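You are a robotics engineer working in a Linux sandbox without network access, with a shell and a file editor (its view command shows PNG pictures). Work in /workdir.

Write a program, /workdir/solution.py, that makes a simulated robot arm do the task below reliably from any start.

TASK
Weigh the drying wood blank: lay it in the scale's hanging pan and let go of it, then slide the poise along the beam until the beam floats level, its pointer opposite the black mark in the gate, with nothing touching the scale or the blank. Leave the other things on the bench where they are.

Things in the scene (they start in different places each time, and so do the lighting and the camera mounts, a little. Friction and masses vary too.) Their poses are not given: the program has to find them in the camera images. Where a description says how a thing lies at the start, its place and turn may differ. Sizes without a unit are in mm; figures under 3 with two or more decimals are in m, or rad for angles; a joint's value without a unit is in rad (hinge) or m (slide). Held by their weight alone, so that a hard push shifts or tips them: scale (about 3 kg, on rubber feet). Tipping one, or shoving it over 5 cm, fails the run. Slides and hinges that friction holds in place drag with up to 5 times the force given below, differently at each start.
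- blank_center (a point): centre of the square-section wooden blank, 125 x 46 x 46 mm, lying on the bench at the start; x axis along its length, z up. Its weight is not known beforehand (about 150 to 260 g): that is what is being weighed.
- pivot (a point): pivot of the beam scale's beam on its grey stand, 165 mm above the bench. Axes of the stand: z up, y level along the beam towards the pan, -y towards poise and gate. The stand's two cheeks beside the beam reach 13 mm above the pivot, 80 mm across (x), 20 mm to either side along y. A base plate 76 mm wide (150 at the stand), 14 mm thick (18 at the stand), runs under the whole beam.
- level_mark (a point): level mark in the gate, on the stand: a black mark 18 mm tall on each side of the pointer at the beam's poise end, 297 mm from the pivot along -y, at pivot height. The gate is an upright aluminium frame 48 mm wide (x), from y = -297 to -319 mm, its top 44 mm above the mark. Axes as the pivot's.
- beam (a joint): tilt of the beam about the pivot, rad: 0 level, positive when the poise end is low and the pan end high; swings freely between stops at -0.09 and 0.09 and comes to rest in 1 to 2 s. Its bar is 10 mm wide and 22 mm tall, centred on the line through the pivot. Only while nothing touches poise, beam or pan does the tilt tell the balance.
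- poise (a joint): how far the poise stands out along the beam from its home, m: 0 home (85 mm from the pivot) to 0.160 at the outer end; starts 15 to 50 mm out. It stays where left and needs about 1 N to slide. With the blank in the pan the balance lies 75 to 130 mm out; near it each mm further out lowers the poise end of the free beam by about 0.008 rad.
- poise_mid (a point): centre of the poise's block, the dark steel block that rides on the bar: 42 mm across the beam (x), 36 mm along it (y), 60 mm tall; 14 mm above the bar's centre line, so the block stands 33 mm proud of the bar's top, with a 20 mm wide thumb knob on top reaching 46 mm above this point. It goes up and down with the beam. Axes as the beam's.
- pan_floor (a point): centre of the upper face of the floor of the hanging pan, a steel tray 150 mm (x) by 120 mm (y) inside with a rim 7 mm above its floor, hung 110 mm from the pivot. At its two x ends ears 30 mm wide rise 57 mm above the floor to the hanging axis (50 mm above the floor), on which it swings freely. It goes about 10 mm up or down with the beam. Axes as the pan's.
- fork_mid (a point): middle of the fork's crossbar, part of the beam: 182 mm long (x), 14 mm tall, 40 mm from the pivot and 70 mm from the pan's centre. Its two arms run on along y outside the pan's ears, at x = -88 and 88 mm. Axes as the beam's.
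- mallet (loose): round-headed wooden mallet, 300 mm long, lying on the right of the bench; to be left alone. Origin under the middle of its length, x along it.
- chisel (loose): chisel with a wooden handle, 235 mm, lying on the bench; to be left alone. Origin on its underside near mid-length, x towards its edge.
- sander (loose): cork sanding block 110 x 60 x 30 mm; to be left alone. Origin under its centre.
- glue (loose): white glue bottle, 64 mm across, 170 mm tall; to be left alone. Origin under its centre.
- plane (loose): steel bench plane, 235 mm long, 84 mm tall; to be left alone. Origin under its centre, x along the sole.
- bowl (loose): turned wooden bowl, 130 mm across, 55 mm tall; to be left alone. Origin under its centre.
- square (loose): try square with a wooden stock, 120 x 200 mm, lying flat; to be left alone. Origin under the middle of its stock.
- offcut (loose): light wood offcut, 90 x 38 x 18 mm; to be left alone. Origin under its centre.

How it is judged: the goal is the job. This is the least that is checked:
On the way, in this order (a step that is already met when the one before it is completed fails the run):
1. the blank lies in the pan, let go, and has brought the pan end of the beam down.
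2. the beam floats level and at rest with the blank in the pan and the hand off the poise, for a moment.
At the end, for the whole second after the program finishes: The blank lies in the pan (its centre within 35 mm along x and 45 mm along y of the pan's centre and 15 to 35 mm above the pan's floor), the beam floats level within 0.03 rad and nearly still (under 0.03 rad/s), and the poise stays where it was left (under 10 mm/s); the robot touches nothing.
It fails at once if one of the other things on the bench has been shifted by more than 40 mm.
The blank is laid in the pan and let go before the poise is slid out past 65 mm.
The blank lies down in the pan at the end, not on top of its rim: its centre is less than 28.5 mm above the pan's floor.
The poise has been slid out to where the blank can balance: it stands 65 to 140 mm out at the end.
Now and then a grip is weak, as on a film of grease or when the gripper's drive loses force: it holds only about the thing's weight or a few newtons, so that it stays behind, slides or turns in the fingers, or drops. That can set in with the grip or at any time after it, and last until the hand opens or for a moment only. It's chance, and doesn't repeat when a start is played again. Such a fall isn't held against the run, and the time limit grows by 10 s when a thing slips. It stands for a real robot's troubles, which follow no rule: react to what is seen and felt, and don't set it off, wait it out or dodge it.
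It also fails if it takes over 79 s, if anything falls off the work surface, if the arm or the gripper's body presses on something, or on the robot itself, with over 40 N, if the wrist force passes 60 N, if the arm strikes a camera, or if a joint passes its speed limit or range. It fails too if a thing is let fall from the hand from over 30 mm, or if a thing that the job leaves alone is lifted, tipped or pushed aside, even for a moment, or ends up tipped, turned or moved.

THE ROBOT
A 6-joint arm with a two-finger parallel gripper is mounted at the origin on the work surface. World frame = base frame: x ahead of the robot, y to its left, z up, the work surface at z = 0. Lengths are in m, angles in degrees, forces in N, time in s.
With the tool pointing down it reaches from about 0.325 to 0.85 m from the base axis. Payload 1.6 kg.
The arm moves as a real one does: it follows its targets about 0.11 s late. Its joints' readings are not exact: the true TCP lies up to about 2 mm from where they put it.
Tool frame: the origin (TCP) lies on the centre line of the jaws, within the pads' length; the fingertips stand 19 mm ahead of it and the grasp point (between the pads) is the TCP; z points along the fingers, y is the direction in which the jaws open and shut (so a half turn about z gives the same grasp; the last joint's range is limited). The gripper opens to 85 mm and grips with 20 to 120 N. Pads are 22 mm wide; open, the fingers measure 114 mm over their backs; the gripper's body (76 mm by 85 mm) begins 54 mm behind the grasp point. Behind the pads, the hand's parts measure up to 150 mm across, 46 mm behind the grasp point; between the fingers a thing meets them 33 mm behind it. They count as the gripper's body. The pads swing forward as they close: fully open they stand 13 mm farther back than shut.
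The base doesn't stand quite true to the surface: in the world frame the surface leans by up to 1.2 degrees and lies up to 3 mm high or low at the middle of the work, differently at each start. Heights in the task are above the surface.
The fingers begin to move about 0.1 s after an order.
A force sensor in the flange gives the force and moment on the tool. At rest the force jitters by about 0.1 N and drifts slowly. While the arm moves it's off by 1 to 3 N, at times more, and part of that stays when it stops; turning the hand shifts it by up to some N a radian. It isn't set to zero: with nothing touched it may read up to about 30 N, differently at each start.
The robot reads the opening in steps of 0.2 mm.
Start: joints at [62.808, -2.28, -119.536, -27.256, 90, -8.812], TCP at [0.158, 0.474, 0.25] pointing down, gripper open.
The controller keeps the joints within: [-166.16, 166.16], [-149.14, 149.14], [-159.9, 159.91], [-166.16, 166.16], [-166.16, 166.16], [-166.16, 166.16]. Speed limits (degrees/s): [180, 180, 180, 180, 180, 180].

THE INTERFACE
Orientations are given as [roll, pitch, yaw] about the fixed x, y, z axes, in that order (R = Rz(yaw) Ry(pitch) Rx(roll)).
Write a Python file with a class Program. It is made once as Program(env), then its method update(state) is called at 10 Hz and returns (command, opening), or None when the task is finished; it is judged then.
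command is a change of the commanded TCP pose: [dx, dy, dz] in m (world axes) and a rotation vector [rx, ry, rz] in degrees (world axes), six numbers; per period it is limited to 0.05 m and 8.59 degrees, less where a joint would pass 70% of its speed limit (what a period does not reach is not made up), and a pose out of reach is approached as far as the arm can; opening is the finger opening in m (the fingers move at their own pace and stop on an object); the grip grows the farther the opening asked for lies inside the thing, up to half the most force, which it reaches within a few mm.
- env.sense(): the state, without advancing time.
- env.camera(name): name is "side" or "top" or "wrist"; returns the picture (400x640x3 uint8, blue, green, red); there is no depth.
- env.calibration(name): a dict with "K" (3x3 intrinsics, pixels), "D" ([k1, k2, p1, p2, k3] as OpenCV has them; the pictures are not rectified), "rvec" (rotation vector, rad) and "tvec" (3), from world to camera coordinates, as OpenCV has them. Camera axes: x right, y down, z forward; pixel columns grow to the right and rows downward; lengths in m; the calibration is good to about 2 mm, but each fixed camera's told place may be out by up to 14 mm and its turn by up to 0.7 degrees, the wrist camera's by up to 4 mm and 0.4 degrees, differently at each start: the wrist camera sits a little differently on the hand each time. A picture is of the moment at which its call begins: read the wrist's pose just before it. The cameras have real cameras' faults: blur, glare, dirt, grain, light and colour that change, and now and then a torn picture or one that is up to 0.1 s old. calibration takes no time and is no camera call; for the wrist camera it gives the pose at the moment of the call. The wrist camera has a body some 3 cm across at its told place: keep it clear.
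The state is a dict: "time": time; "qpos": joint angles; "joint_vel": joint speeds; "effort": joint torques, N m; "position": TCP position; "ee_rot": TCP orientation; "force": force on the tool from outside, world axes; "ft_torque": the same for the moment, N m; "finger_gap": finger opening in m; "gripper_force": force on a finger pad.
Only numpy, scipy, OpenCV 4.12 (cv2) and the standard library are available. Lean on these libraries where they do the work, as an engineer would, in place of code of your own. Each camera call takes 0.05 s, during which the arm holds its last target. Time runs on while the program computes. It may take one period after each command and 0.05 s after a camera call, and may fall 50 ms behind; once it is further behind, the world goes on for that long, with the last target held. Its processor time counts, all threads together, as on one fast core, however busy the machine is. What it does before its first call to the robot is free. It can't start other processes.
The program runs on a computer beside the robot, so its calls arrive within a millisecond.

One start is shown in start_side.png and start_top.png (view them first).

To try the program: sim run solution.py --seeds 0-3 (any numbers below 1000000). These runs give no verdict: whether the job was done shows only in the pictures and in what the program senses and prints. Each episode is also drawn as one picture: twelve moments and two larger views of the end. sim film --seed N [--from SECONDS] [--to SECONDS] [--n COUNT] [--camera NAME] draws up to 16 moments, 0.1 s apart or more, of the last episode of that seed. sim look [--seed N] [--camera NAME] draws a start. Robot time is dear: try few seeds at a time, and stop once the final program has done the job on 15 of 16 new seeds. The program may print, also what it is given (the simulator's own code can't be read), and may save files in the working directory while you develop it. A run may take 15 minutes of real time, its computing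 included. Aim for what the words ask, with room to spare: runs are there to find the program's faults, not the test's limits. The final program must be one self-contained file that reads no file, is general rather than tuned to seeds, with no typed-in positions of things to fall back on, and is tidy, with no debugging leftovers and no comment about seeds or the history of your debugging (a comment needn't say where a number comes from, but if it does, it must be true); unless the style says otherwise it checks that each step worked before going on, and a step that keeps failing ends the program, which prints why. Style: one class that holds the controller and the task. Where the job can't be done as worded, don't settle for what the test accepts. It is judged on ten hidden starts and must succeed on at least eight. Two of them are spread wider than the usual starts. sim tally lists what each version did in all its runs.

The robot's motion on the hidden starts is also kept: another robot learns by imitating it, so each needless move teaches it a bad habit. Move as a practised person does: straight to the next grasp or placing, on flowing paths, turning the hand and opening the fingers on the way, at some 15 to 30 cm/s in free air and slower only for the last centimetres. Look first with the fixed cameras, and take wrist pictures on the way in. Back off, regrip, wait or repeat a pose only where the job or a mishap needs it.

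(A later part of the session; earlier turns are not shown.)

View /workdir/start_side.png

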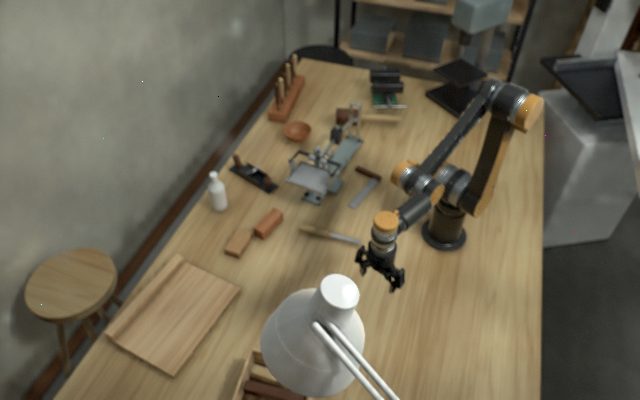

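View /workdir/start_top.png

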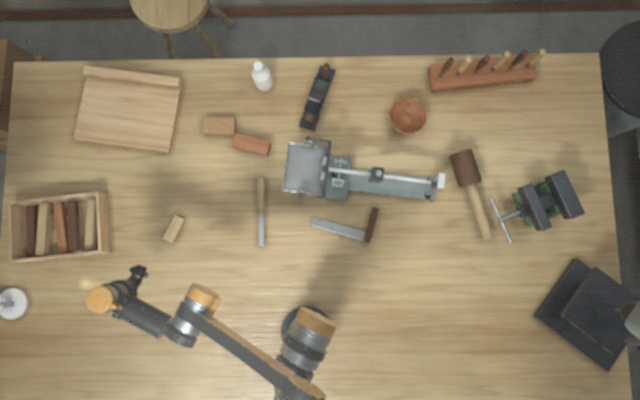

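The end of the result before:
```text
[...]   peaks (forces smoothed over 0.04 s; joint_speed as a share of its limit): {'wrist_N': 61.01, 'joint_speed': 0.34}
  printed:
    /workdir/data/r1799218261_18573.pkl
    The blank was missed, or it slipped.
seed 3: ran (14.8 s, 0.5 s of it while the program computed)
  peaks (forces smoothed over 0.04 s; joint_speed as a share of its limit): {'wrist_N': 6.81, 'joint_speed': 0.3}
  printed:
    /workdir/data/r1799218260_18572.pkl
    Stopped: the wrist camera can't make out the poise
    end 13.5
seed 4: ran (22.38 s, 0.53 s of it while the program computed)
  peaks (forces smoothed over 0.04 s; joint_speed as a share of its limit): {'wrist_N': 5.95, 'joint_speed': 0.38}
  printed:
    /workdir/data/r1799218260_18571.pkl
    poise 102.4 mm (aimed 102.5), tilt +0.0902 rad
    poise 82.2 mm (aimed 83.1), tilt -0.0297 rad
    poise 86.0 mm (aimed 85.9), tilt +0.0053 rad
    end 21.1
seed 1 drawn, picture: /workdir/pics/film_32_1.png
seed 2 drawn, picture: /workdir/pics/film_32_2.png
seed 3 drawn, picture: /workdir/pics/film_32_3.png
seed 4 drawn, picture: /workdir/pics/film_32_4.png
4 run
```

```bash
cd /workdir; python3 dev/show.py 18572 fp 7.5 99; cp m.png w.png; python3 dev/show.py 18573 tfp 2.5 99
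```

View /workdir/m.png

View /workdir/w.png

```text
   8.85 leave_pan.look_at_pan scale [ 472.1  -57.5  163.4    3.1   -9.4   46.9 -109.8   33.4  -23. ] n=168 0.83
   8.85 leave_pan.look_at_pan blank [466.7  57.  122.4 -12.9  18.3  49.2] n=28 0.96
   9.60 balance.reach_poise.go.look.look_at_beam scale [ 470.4  -66.5  163.1    4.5  -14.2   46.4 -106.9   16.7  -21.9] n=276 0.83
   9.85 balance.reach_poise.look_at_beam scale [ 469.2  -57.6  162.3    3.9  -12.1   46.5 -100.7   33.5  -13.2] n=271 0.80
   10.10 balance.reach_poise.look_at_beam scale [468.9 -58.  162.7   2.5 -13.3  44.5 -89.8  34.9  -9.5] n=275 0.85
   10.35 balance.reach_poise.look_at_beam scale [468.9 -57.9 162.9   2.7 -13.2  44.9 -91.3  35.1  -2.8] n=271 0.84
   10.60 balance.reach_poise.look_at_beam scale [468.9 -57.8 162.7   2.6 -13.2  45.2 -91.9  34.8  -5.4] n=277 0.84
   10.85 balance.reach_poise.look_at_beam scale [468.9 -58.  162.8   2.5 -13.3  44.7 -91.2  34.9  -5.6] n=275 0.83
   11.10 balance.reach_poise.look_at_beam scale [468.9 -57.9 162.8   2.3 -13.3  44.7 -91.2  34.   -7. ] n=275 0.83
   11.35 balance.reach_poise.look_at_beam scale [468.8 -57.8 162.7   2.4 -13.6  44.7 -90.8  34.4  -6.2] n=275 0.83
   11.60 balance.reach_poise.look_at_beam scale [468.8 -57.8 162.7   2.4 -13.6  44.7 -90.9  33.8  -7.6] n=275 0.82
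   11.85 balance.reach_poise.look_at_beam scale [468.8 -57.8 162.7   2.3 -13.5  44.6 -90.6  33.8  -7.3] n=275 0.82
   12.10 balance.reach_poise.look_at_beam scale [468.9 -57.9 162.7   2.3 -13.5  44.6 -90.7  34.1  -7.4] n=275 0.82
   12.35 balance.reach_poise.look_at_beam scale [468.8 -57.8 162.7   2.4 -13.6  44.7 -90.8  34.1  -6.6] n=276 0.82
   12.60 balance.reach_poise.look_at_beam scale [468.9 -57.8 162.7   2.4 -13.5  44.6 -90.6  34.1  -7.9] n=275 0.83
   12.85 balance.reach_poise.look_at_beam scale [468.9 -57.9 162.7   2.3 -13.3  44.6 -90.7  33.8  -7.2] n=274 0.82
   13.10 balance.reach_poise.look_at_beam scale [468.9 -57.8 162.7   2.4 -13.6  44.7 -90.8  34.   -7. ] n=276 0.83
   13.35 balance.reach_poise.look_at_beam scale [468.9 -57.9 162.7   2.3 -13.4  44.6 -90.6  34.1  -7.5] n=275 0.83
   2.56 reach_blank.go.look_at_blank blank [512.9 266.3  19.4  -1.5   0.9 459.9] n=27 0.88
2.56 [492.7 281.3 211.4] [ 23.2 -17.5 -18.3] [-0.  0. 26.] [-0.5 -0.8  1.3] 63.9/64 0N reach_blank.go 22ms
2.71 [509.6 268.9 204. ] [  5.9  -4.7 -25.4] [-0.  0. 26.] [-1.1 -0.5  0.7] 63.9/64 0N reach_blank.go 1ms
2.81 [515.8 266.  195.5] [ -0.8  -1.3 -31.2] [-0.  0. 26.] [-0.9 -1.6  0.7] 63.9/64 0N reach_blank.go 0ms
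   2.91 reach_blank.go.look_at_blank blank [510.2 266.9  19.2  -1.    0.4 479.4] n=35 1.00
2.91 [517.1 265.5 182.4] [ -2.9  -0.4 -32.4] [-0.  0. 26.] [-1.5 -0.8 -0.5] 63.9/64 0N reach_blank.go 22ms
3.06 [516.4 266.2 165.8] [ -3.4  -0.5 -30.2] [-0.  0. 27.] [-1.3 -1.6  1.6] 63.9/64 0N reach_blank.go 1ms
3.16 [515.5 267.5 153.3] [ -3.9  -1.1 -32.1] [-0.  0. 27.] [-0.5 -1.3  1.3] 63.9/64 0N reach_blank.go 0ms
   3.26 reach_blank.look_at_blank blank [510.2 266.6  21.7   0.7  -0.3 485.6] n=36 1.00
3.26 [514.4 267.8 139.1] [ -3.7  -1.1 -32.2] [-0.  0. 27.] [-1.2 -1.6 -0.2] 63.9/64 0N grip_blank.go 21ms
3.41 [513.  268.4 122.6] [ -2.7  -1.6 -29.9] [-0.  0. 28.] [-0.8 -0.5  1.6] 63.9/64 0N grip_blank.go 0ms
3.51 [512.3 268.7 110.2] [ -2.1  -2.  -31.7] [ 0. -0. 28.] [-0.3 -1.1  0.9] 63.9/64 0N grip_blank.go 0ms
3.61 [511.8 268.8  96. ] [ -1.6  -2.2 -29.1] [ 0. -0. 28.] [-1.2 -1.4  0.6] 63.9/64 0N grip_blank.go 1ms
3.71 [511.5 268.8  82.2] [ -1.2  -2.2 -24.2] [ 0. -0. 28.] [-1.2 -1.3  0.4] 63.9/64 0N grip_blank.go 0ms
3.81 [511.3 268.8  70.6] [ -1.   -2.2 -18.7] [ 0. -0. 28.] [-1.4 -0.1  0.7] 63.9/64 0N grip_blank.go 0ms
3.91 [511.  268.7  61.4] [ -0.8  -2.1 -15.8] [ 0. -0. 28.] [-0.9 -0.5  0.8] 63.9/64 0N grip_blank.go 0ms
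4.01 [510.9 268.7  54.3] [ -0.7  -2.1 -12.9] [ 0. -0. 28.] [ 0.2 -0.9  0.2] 63.9/64 0N grip_blank.wait 0ms
4.11 [510.7 268.6  48.2] [-0.5 -2.  -8.9] [ 0. -0. 28.] [-0.8 -1.   0.7] 63.9/64 0N grip_blank.wait 0ms
4.21 [510.6 268.5  43.8] [-0.4 -1.9 -4.5] [ 0. -0. 28.] [-1.4 -0.4  0.8] 63.9/36 0N grip_blank 0ms
4.31 [510.6 268.3  41.6] [-0.4 -1.8 -2.3] [ 0. -0. 28.] [-0.3 -1.1  0.3] 63.9/36 0N grip_blank 0ms
4.41 [510.7 268.2  41.2] [-0.5 -1.6 -1.9] [ 0. -0. 28.] [ 0.2 -0.9  0.9] 50.9/36 0N grip_blank 0ms
4.51 [511.3 267.9  41.6] [-1.1 -1.4 -2.3] [ 0. -0. 28.] [0.5 0.  1.8] 45.0/36 64N grip_blank 0ms
4.61 [511.3 268.   41.6] [-1.1 -1.4  2.7] [ 0. -0. 28.] [ 0.3 -0.8  2.7] 45.0/36 64N carry_blank.go 0ms
4.71 [510.9 267.8  41.6] [-0.7 -1.2 12.7] [ 0. -0. 28.] [ 0.7 -0.7  1.8] 45.0/36 64N carry_blank.go 0ms
4.81 [509.5 267.4  44.4] [ 0.4 -4.5 27.5] [ 0. -0. 27.] [-0.4 -0.  -4.1] 45.0/36 64N carry_blank.go 0ms
4.91 [509.6 266.8  55.2] [ -0.3 -11.1  37.1] [ 0. -0. 26.] [-1.2 -1.  -4.1] 45.0/36 64N carry_blank.go 0ms
5.01 [509.9 263.5  72.2] [ -1.5 -18.6  43.1] [ 0. -0. 25.] [-0.7 -1.1 -4.3] 45.0/36 64N carry_blank.go 0ms
5.11 [509.5 256.6  92.4] [ -2.1 -22.5  45.8] [ 0. -0. 24.] [-0.4 -1.6 -3.8] 45.0/36 64N carry_blank.go 0ms
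5.21 [508.9 246.8 114.9] [ -2.4 -23.4  46.3] [ 0. -0. 22.] [-1.2 -1.5 -3.5] 45.0/36 64N carry_blank.go 0ms
5.31 [507.8 236.  137.6] [ -2.3 -23.5  46.5] [ 0. -0. 21.] [-0.7 -0.2 -3.7] 45.0/36 64N carry_blank.go 1ms
5.41 [505.8 224.8 159.2] [ -1.2 -23.1  47.8] [ 0. -0. 19.] [-2.1  0.5 -2.7] 45.0/36 64N carry_blank.go 0ms
5.51 [504.9 214.1 182.1] [ -1.7 -28.   41.1] [ 0. -0. 17.] [-2.8 -0.9 -3. ] 45.0/36 64N carry_blank.go 0ms
   5.61 carry_blank.go.look_at_load.<genexpr> blank [ -1.9  -0.2 -19.9   0.8   6.4   0.3] n=39 0.70
   5.61 carry_blank.go.look_at_load.<genexpr> blank [  1.1  -0.1 -15.9   0.6 -10.5  -0. ] n=32 0.92
5.61 [504.2 202.5 204.2] [ -2.9 -36.8  28.2] [ 0. -0. 15.] [-1.2  0.2 -1.4] 45.0/36 64N carry_blank.go 33ms
5.76 [503.2 183.5 223.5] [ -4.3 -42.9  11.1] [ 0.  0. 11.] [-0.5 -1.2 -2.8] 45.0/36 64N carry_blank.go 0ms
5.86 [502.2 167.  232.3] [ -5.8 -51.5   4.3] [0. 0. 8.] [-1.4 -1.5 -1.3] 45.0/36 64N carry_blank.go 0ms
   5.96 carry_blank.go.look_at_load.<genexpr> blank [ -0.6   0.3 -16.5  -0.4 -10.1  -3. ] n=31 0.65
   5.96 carry_blank.go.look_at_load.<genexpr> blank [ -2.   -0.2 -15.6   0.5 -14.3  -2.1] n=39 1.00
   5.96 carry_blank.go.look_at_load scale [ 441.9 -148.4  165.9    2.6   -1.  -181.2   92.4   33.    -2.7] n=38 0.88
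5.96 [499.9 143.3 235.7] [ -7.1 -53.1   3. ] [0. 0. 5.] [-2.5  0.1 -2.4] 45.0/36 64N carry_blank.go 54ms
6.11 [496.7 114.2 238.2] [ -8.7 -49.5   2.7] [0. 0. 2.] [-1.5  0.7 -2.2] 45.0/36 64N carry_blank.go 0ms
6.21 [493.4  92.4 240. ] [-11.3 -53.4   3.1] [ 0.  0. -1.] [-1.7 -0.2 -2.6] 45.0/36 64N carry_blank.go 0ms
   6.31 carry_blank.go.look_at_load.<genexpr> blank [ -2.   -0.  -16.1   0.9 -13.6  -0.6] n=39 0.96
   6.31 carry_blank.go.look_at_load.<genexpr> blank [ -0.   -0.1 -13.1   0.9  75.3   6.7] n=40 0.83
   6.31 carry_blank.go.look_at_load scale [ 443.1 -144.7  164.6    2.4   -1.3 -174.7   91.8   33.    -5.5] n=100 0.67
6.31 [488.8  67.3 242.1] [-12.6 -53.5   3. ] [ 0.  1. -4.] [-1.3  0.1 -2.8] 45.0/36 64N carry_blank.go 62ms
6.46 [482.3  37.8 244.7] [-11.9 -48.5   2.4] [ 0.  1. -7.] [-2.4  2.8 -2.2] 45.0/36 64N carry_blank.go 1ms
6.56 [477.2  16.2 246.4] [-10.6 -42.7  -3.2] [ 0.  1. -9.] [-0.5 -0.9 -3. ] 45.0/36 64N carry_blank.go 1ms
   6.66 carry_blank.look_at_load.<genexpr> blank [ -1.9   0.  -16.5  -0.1 -13.4   0.2] n=31 0.96
   6.66 carry_blank.look_at_load.<genexpr> blank [ -2.    0.2 -17.   -0.1 -15.8   0.3] n=31 0.96
   6.66 carry_blank.look_at_load scale [ 443.9 -146.8  160.5    2.9   -1.5 -159.7   94.5   33.    -6.8] n=147 0.77
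6.66 [472.1  -7.5 247.6] [ -7.7 -27.5 -10. ] [  0.   1. -10.] [-2.3 -2.4 -2.4] 45.0/36 64N carry_blank.go 61ms
   6.81 carry_blank.look_at_load.<genexpr> blank [ -1.9  -0.2 -16.    0.4 -14.4   0.9] n=39 1.00
   6.81 carry_blank.look_at_load.<genexpr> blank [ -1.9  -0.2 -16.    0.6 -17.    0.3] n=39 1.00
   6.81 carry_blank.look_at_load scale [ 444.5 -145.5  162.1    4.1   -4.  -160.1   93.7   33.     0.8] n=150 0.87
6.81 [466.8 -26.6 243.7] [ -2.7  -8.9 -16.5] [ 0.  1. -9.] [-0.2 -0.7 -0.7] 45.0/36 64N lower_blank.go 62ms
   6.96 lower_blank.go.look_at_load.<genexpr> blank [ -1.9  -0.2 -16.1   0.9 -15.2   2.5] n=39 1.00
   6.96 lower_blank.go.look_at_load.<genexpr> blank [ -1.9  -0.2 -16.2   0.8 -19.3   2.1] n=39 1.00
   6.96 lower_blank.go.look_at_load scale [ 444.8 -145.   163.3    5.    -4.8 -158.    92.4   33.     3. ] n=157 0.87
6.96 [465.2 -33.8 238.7] [ -1.3  -2.  -21.1] [ 0.  1. -9.] [-1.6 -0.6 -0.3] 45.0/36 64N lower_blank.go 62ms
7.11 [464.7 -34.2 228.2] [ -0.6  -1.2 -23. ] [ 0.  1. -9.] [-1.6 -1.1 -0.5] 45.0/36 64N lower_blank.go 0ms
7.21 [465.1 -32.8 219.4] [ -0.8  -1.9 -26.4] [ 0.  1. -9.] [-1.7 -1.1 -0.9] 45.0/36 64N lower_blank.go 0ms
7.31 [465.  -32.7 207.5] [ -0.6  -1.7 -24.9] [ 0.  1. -9.] [-1.7 -1.2 -1.3] 45.0/36 64N lower_blank.go 0ms
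7.41 [465.  -32.6 195.6] [ -0.5  -1.6 -21.5] [ 0.  1. -9.] [-2.  -1.7 -1.5] 45.0/36 64N lower_blank.go 0ms
7.51 [465.  -32.4 185.1] [ -0.5  -1.6 -17.7] [ 0.  1. -9.] [-1.4 -1.4 -2.7] 45.0/36 64N lower_blank.go 0ms
7.61 [465.1 -32.2 176.5] [ -0.5  -1.7 -15.8] [ 0.  1. -9.] [-1.2 -1.3 -1.1] 45.0/36 64N lower_blank.go 0ms
7.71 [465.3 -32.2 169.5] [ -0.6  -1.7 -15.5] [ 0.  1. -9.] [-1.8 -1.2 -2.4] 45.0/36 64N lower_blank.go 0ms
7.81 [465.4 -32.2 162.8] [0.8 5.2 0. ] [ 0.  0. -8.] [-6.  -0.2  6.3] 45.0/36 65N put_back.go 2ms
7.91 [464.9 -32.3 158.4] [ 2.9 15.8  4.4] [ 0.  0. -7.] [-2.8 -2.4 -3.8] 45.0/36 64N put_back.go 0ms
8.01 [465.7 -26.4 161.1] [ 4.5 25.6  1.7] [ 0.  0. -5.] [-1.6 -1.8 -1.3] 45.0/36 64N put_back.go 0ms
8.11 [467.8 -15.3 163.2] [ 4.7 30.3 -0.4] [ 0.  0. -3.] [-0.9 -2.2 -1.2] 45.0/36 64N put_back.go 0ms
8.21 [470.5  -1.3 164.9] [ 4.4 32.  -2. ] [ 0.  0. -1.] [ -6.9 -11.6   5.1] 45.0/36 65N put_back.go 0ms
8.31 [473.3  10.1 166. ] [ 3.9 36.3 -3.2] [0. 0. 1.] [ -8.9 -25.5   3.7] 45.0/36 64N put_back.go 0ms
8.41 [475.5  26.7 165.6] [ 4.  35.4 -2.7] [0. 0. 3.] [ -3.8 -13.2   1. ] 45.0/36 64N put_back.go 0ms
8.51 [477.9  42.4 165.5] [ 4.  35.4 -2.6] [0. 0. 5.] [ -5.7 -15.4   1.1] 45.0/36 64N put_back.go 0ms
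8.61 [480.4  58.2 165.4] [ 3.9 35.4 -2.6] [0. 0. 7.] [ -5. -16.   1.] 45.0/36 64N put_back.go 0ms
8.71 [482.8  73.9 165.4] [ 3.8 35.4 -2.5] [0. 0. 8.] [ -4.8 -16.    0.4] 45.0/36 64N put_back.go 0ms
8.81 [485.3  89.7 165.3] [ 3.7 35.3 -2.5] [ 0.  0. 10.] [ -4.7 -16.7   2.3] 45.0/36 64N put_back.go 0ms
8.91 [487.7 105.4 165.3] [ 3.6 35.3 -2.5] [ 0.  0. 12.] [ -5.3 -16.1   1.9] 45.0/36 64N put_back.go 0ms
9.01 [490.2 121.1 165.3] [ 3.6 35.4 -2.4] [ 0.  0. 14.] [ -6.  -15.8   2.2] 45.0/36 64N put_back.go 0ms
9.11 [492.6 136.8 165.2] [ 3.5 35.4 -2.4] [ 0.  0. 16.] [ -5.1 -16.3   1.8] 45.0/36 64N put_back.go 1ms
9.21 [495.1 152.5 165.2] [ 3.3 35.5 -2.4] [ 0.  0. 18.] [ -3.6 -16.4   0.9] 45.0/36 64N put_back.go 1ms
9.31 [497.5 168.2 165.2] [ 3.3 35.5 -2.4] [ 0.  0. 20.] [ -3.8 -16.    2.3] 45.0/36 64N put_back.go 0ms
9.41 [499.9 184.  165.2] [ 3.2 35.4 -2.3] [ 0.  0. 22.] [ -4.1 -15.6   3. ] 45.0/36 64N put_back.go 0ms
9.51 [502.4 199.7 165.1] [ 3.1 35.5 -2.3] [ 0.  0. 24.] [ -4.4 -17.5   1.8] 45.0/36 64N put_back.go 0ms
9.61 [504.8 215.4 165.1] [ 3.  35.5 -2.3] [ 0. -0. 26.] [ -3.5 -16.8   2.6] 45.0/36 64N put_back.go 1ms
9.71 [507.3 231.1 165.1] [ 2.2 30.3 -7.2] [ 0. -0. 27.] [ -2.6 -17.7   2.8] 45.0/36 64N put_back.go 1ms
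9.81 [509.7 246.  164.5] [  0.5  20.6 -16.5] [ 0. -0. 28.] [ -2.8 -14.7   2.6] 45.0/36 64N put_back.go 0ms
9.91 [511.7 256.6 160.3] [0. 0. 0.] [-0. -0. 26.] [ -6.4 -18.9  11.9] 45.0/64 65N let_go 0ms
10.01 [513.4 260.5 157. ] [-1.7 -3.9  3.4] [-0. -0. 26.] [ -3.3 -12.6   8.3] 45.0/64 65N let_go 0ms
10.11 [512.1 262.1 160.8] [-0.4 -5.5 -0.5] [-0. -0. 26.] [-2.4  2.2 -0.5] 58.1/64 0N let_go 0ms
10.21 [512.3 260.2 162.3] [-0.6 -3.6  2.4] [-0. -0. 26.] [-1.  -1.2 -0.4] 63.9/64 0N search.go 0ms
10.31 [511.6 259.9 162.6] [ 0.  -3.2 10.9] [-0. -0. 26.] [-0.2 -1.1 -0.8] 63.9/64 0N search.go 0ms
10.41 [510.5 258.7 165.5] [ 1.  -2.  21.2] [-0. -0. 26.] [-1.1 -1.2 -1. ] 63.9/64 0N search.go 0ms
10.51 [511.  258.4 174.6] [ 0.4 -1.6 29.2] [-0. -0. 26.] [-0.7 -0.8 -0.6] 63.9/64 0N search.go 0ms
10.61 [511.2 258.3 187.8] [ 0.2 -1.5 36.8] [-0. -0. 26.] [-0.6 -1.5 -1.6] 63.9/64 0N search.go 0ms
10.71 [511.3 258.2 204.5] [ 0.2 -1.5 44.6] [-0. -0. 26.] [ 0.3 -0.  -1.2] 63.9/64 0N search.go 0ms
10.81 [511.5 258.1 225.1] [ 0.1 -1.4 48.7] [-0. -0. 26.] [-0.7 -1.  -1.2] 63.9/64 0N search.go 0ms
10.91 [511.9 258.1 248.9] [-0.2 -1.5 41.2] [-0. -0. 26.] [-0.9 -1.7 -0.1] 63.9/64 0N search.wait 0ms
11.01 [512.3 258.2 272.5] [-0.6 -1.6 25.8] [ 0.  0. 26.] [-0.6 -1.6  1. ] 63.9/64 0N search.wait 0ms
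11.11 [512.3 258.2 289.3] [-0.6 -1.5  9. ] [ 0.  0. 26.] [-2.  -0.6  1.3] 63.9/64 0N search.wait 0ms
11.21 [512.2 258.1 297.9] [-0.5 -1.5  0.3] [ 0.  0. 26.] [-0.8 -1.7  1.2] 63.9/64 0N search.wait 1ms
11.31 [511.9 257.9 299.2] [-0.2 -1.3 -0.9] [ 0.  0. 26.] [-0.9 -1.2  0.4] 63.9/64 0N search.wait 0ms
11.41 [511.9 257.8 299.3] [ 3.  -5.4 -8.6] [ 0.  0. 24.] [-1.1 -1.2  0.2] 63.9/64 0N reach_blank.go 506ms
   12.19 reach_blank.go.look_at_blank blank [546.7 231.8  20.9  -0.   -0.1 -23.3] n=25 0.61
12.19 [513.2 257.2 300.1] [  7.7 -10.3 -24.5] [-0. -0. 20.] [-1.  -1.   0.9] 63.9/64 0N reach_blank.go 20ms
12.34 [517.1 253.2 292.7] [ 12.6 -13.3 -39.8] [-0. -0. 13.] [-0.9 -1.   1.7] 63.9/64 0N reach_blank.go 1ms
12.44 [522.9 248.4 278.8] [ 15.3 -12.6 -48.5] [-0. -0.  6.] [-0.2 -0.7  1.8] 63.9/64 0N reach_blank.go 0ms
12.54 [530.8 242.5 257.6] [ 13.1  -9.3 -47.1] [-0. -0.  1.] [-1.4 -1.6 -0.4] 63.9/64 0N reach_blank.go 0ms
   12.64 reach_blank.go.look_at_blank blank [548.3 235.5  21.2  -0.2   0.1 -26.6] n=25 0.36
12.64 [538.6 237.8 235.4] [  8.1  -6.  -41.9] [-0. -0. -1.] [-1.8 -1.6  1.3] 63.9/64 0N reach_blank.go 19ms
12.79 [545.8 232.7 212.4] [  0.9  -0.9 -33.1] [-0. -0. -1.] [-1.6 -1.   1.5] 63.9/64 0N reach_blank.go 0ms
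12.89 [547.8 232.5 198. ] [ -1.1  -0.7 -32.9] [-0. -0. -1.] [-1.8 -0.2 -0.2] 63.9/64 0N reach_blank.go 0ms
   12.99 reach_blank.go.look_at_blank blank [546.6 236.1  21.6  -0.1  -0.2 -23.1] n=35 0.59
12.99 [548.2 232.6 183.4] [ -1.5  -0.8 -32.4] [-0. -0. -1.] [-1.2 -1.3  1. ] 63.9/64 0N reach_blank.go 18ms
13.14 [548.1 233.3 167.1] [ -1.4  -1.5 -30.3] [-0. -0. -1.] [-1.6 -1.1  1.9] 63.9/64 0N reach_blank.go 0ms
13.24 [548.9 233.4 155.6] [ -2.2  -1.6 -33. ] [-0. -0. -1.] [-3.3 -3.2 10.8] 63.9/64 4N reach_blank.go 0ms
   13.34 reach_blank.look_at_blank blank [547.9 233.7  21.3  -0.1  -0.1 -24.4] n=24 0.30
13.34 [554.7 236.5 150.4] [ -8.   -4.7 -37.2] [-0. -0. -1.] [-6.8  3.3 41.1] 64.1/64 17N reach_blank.go 22ms
```

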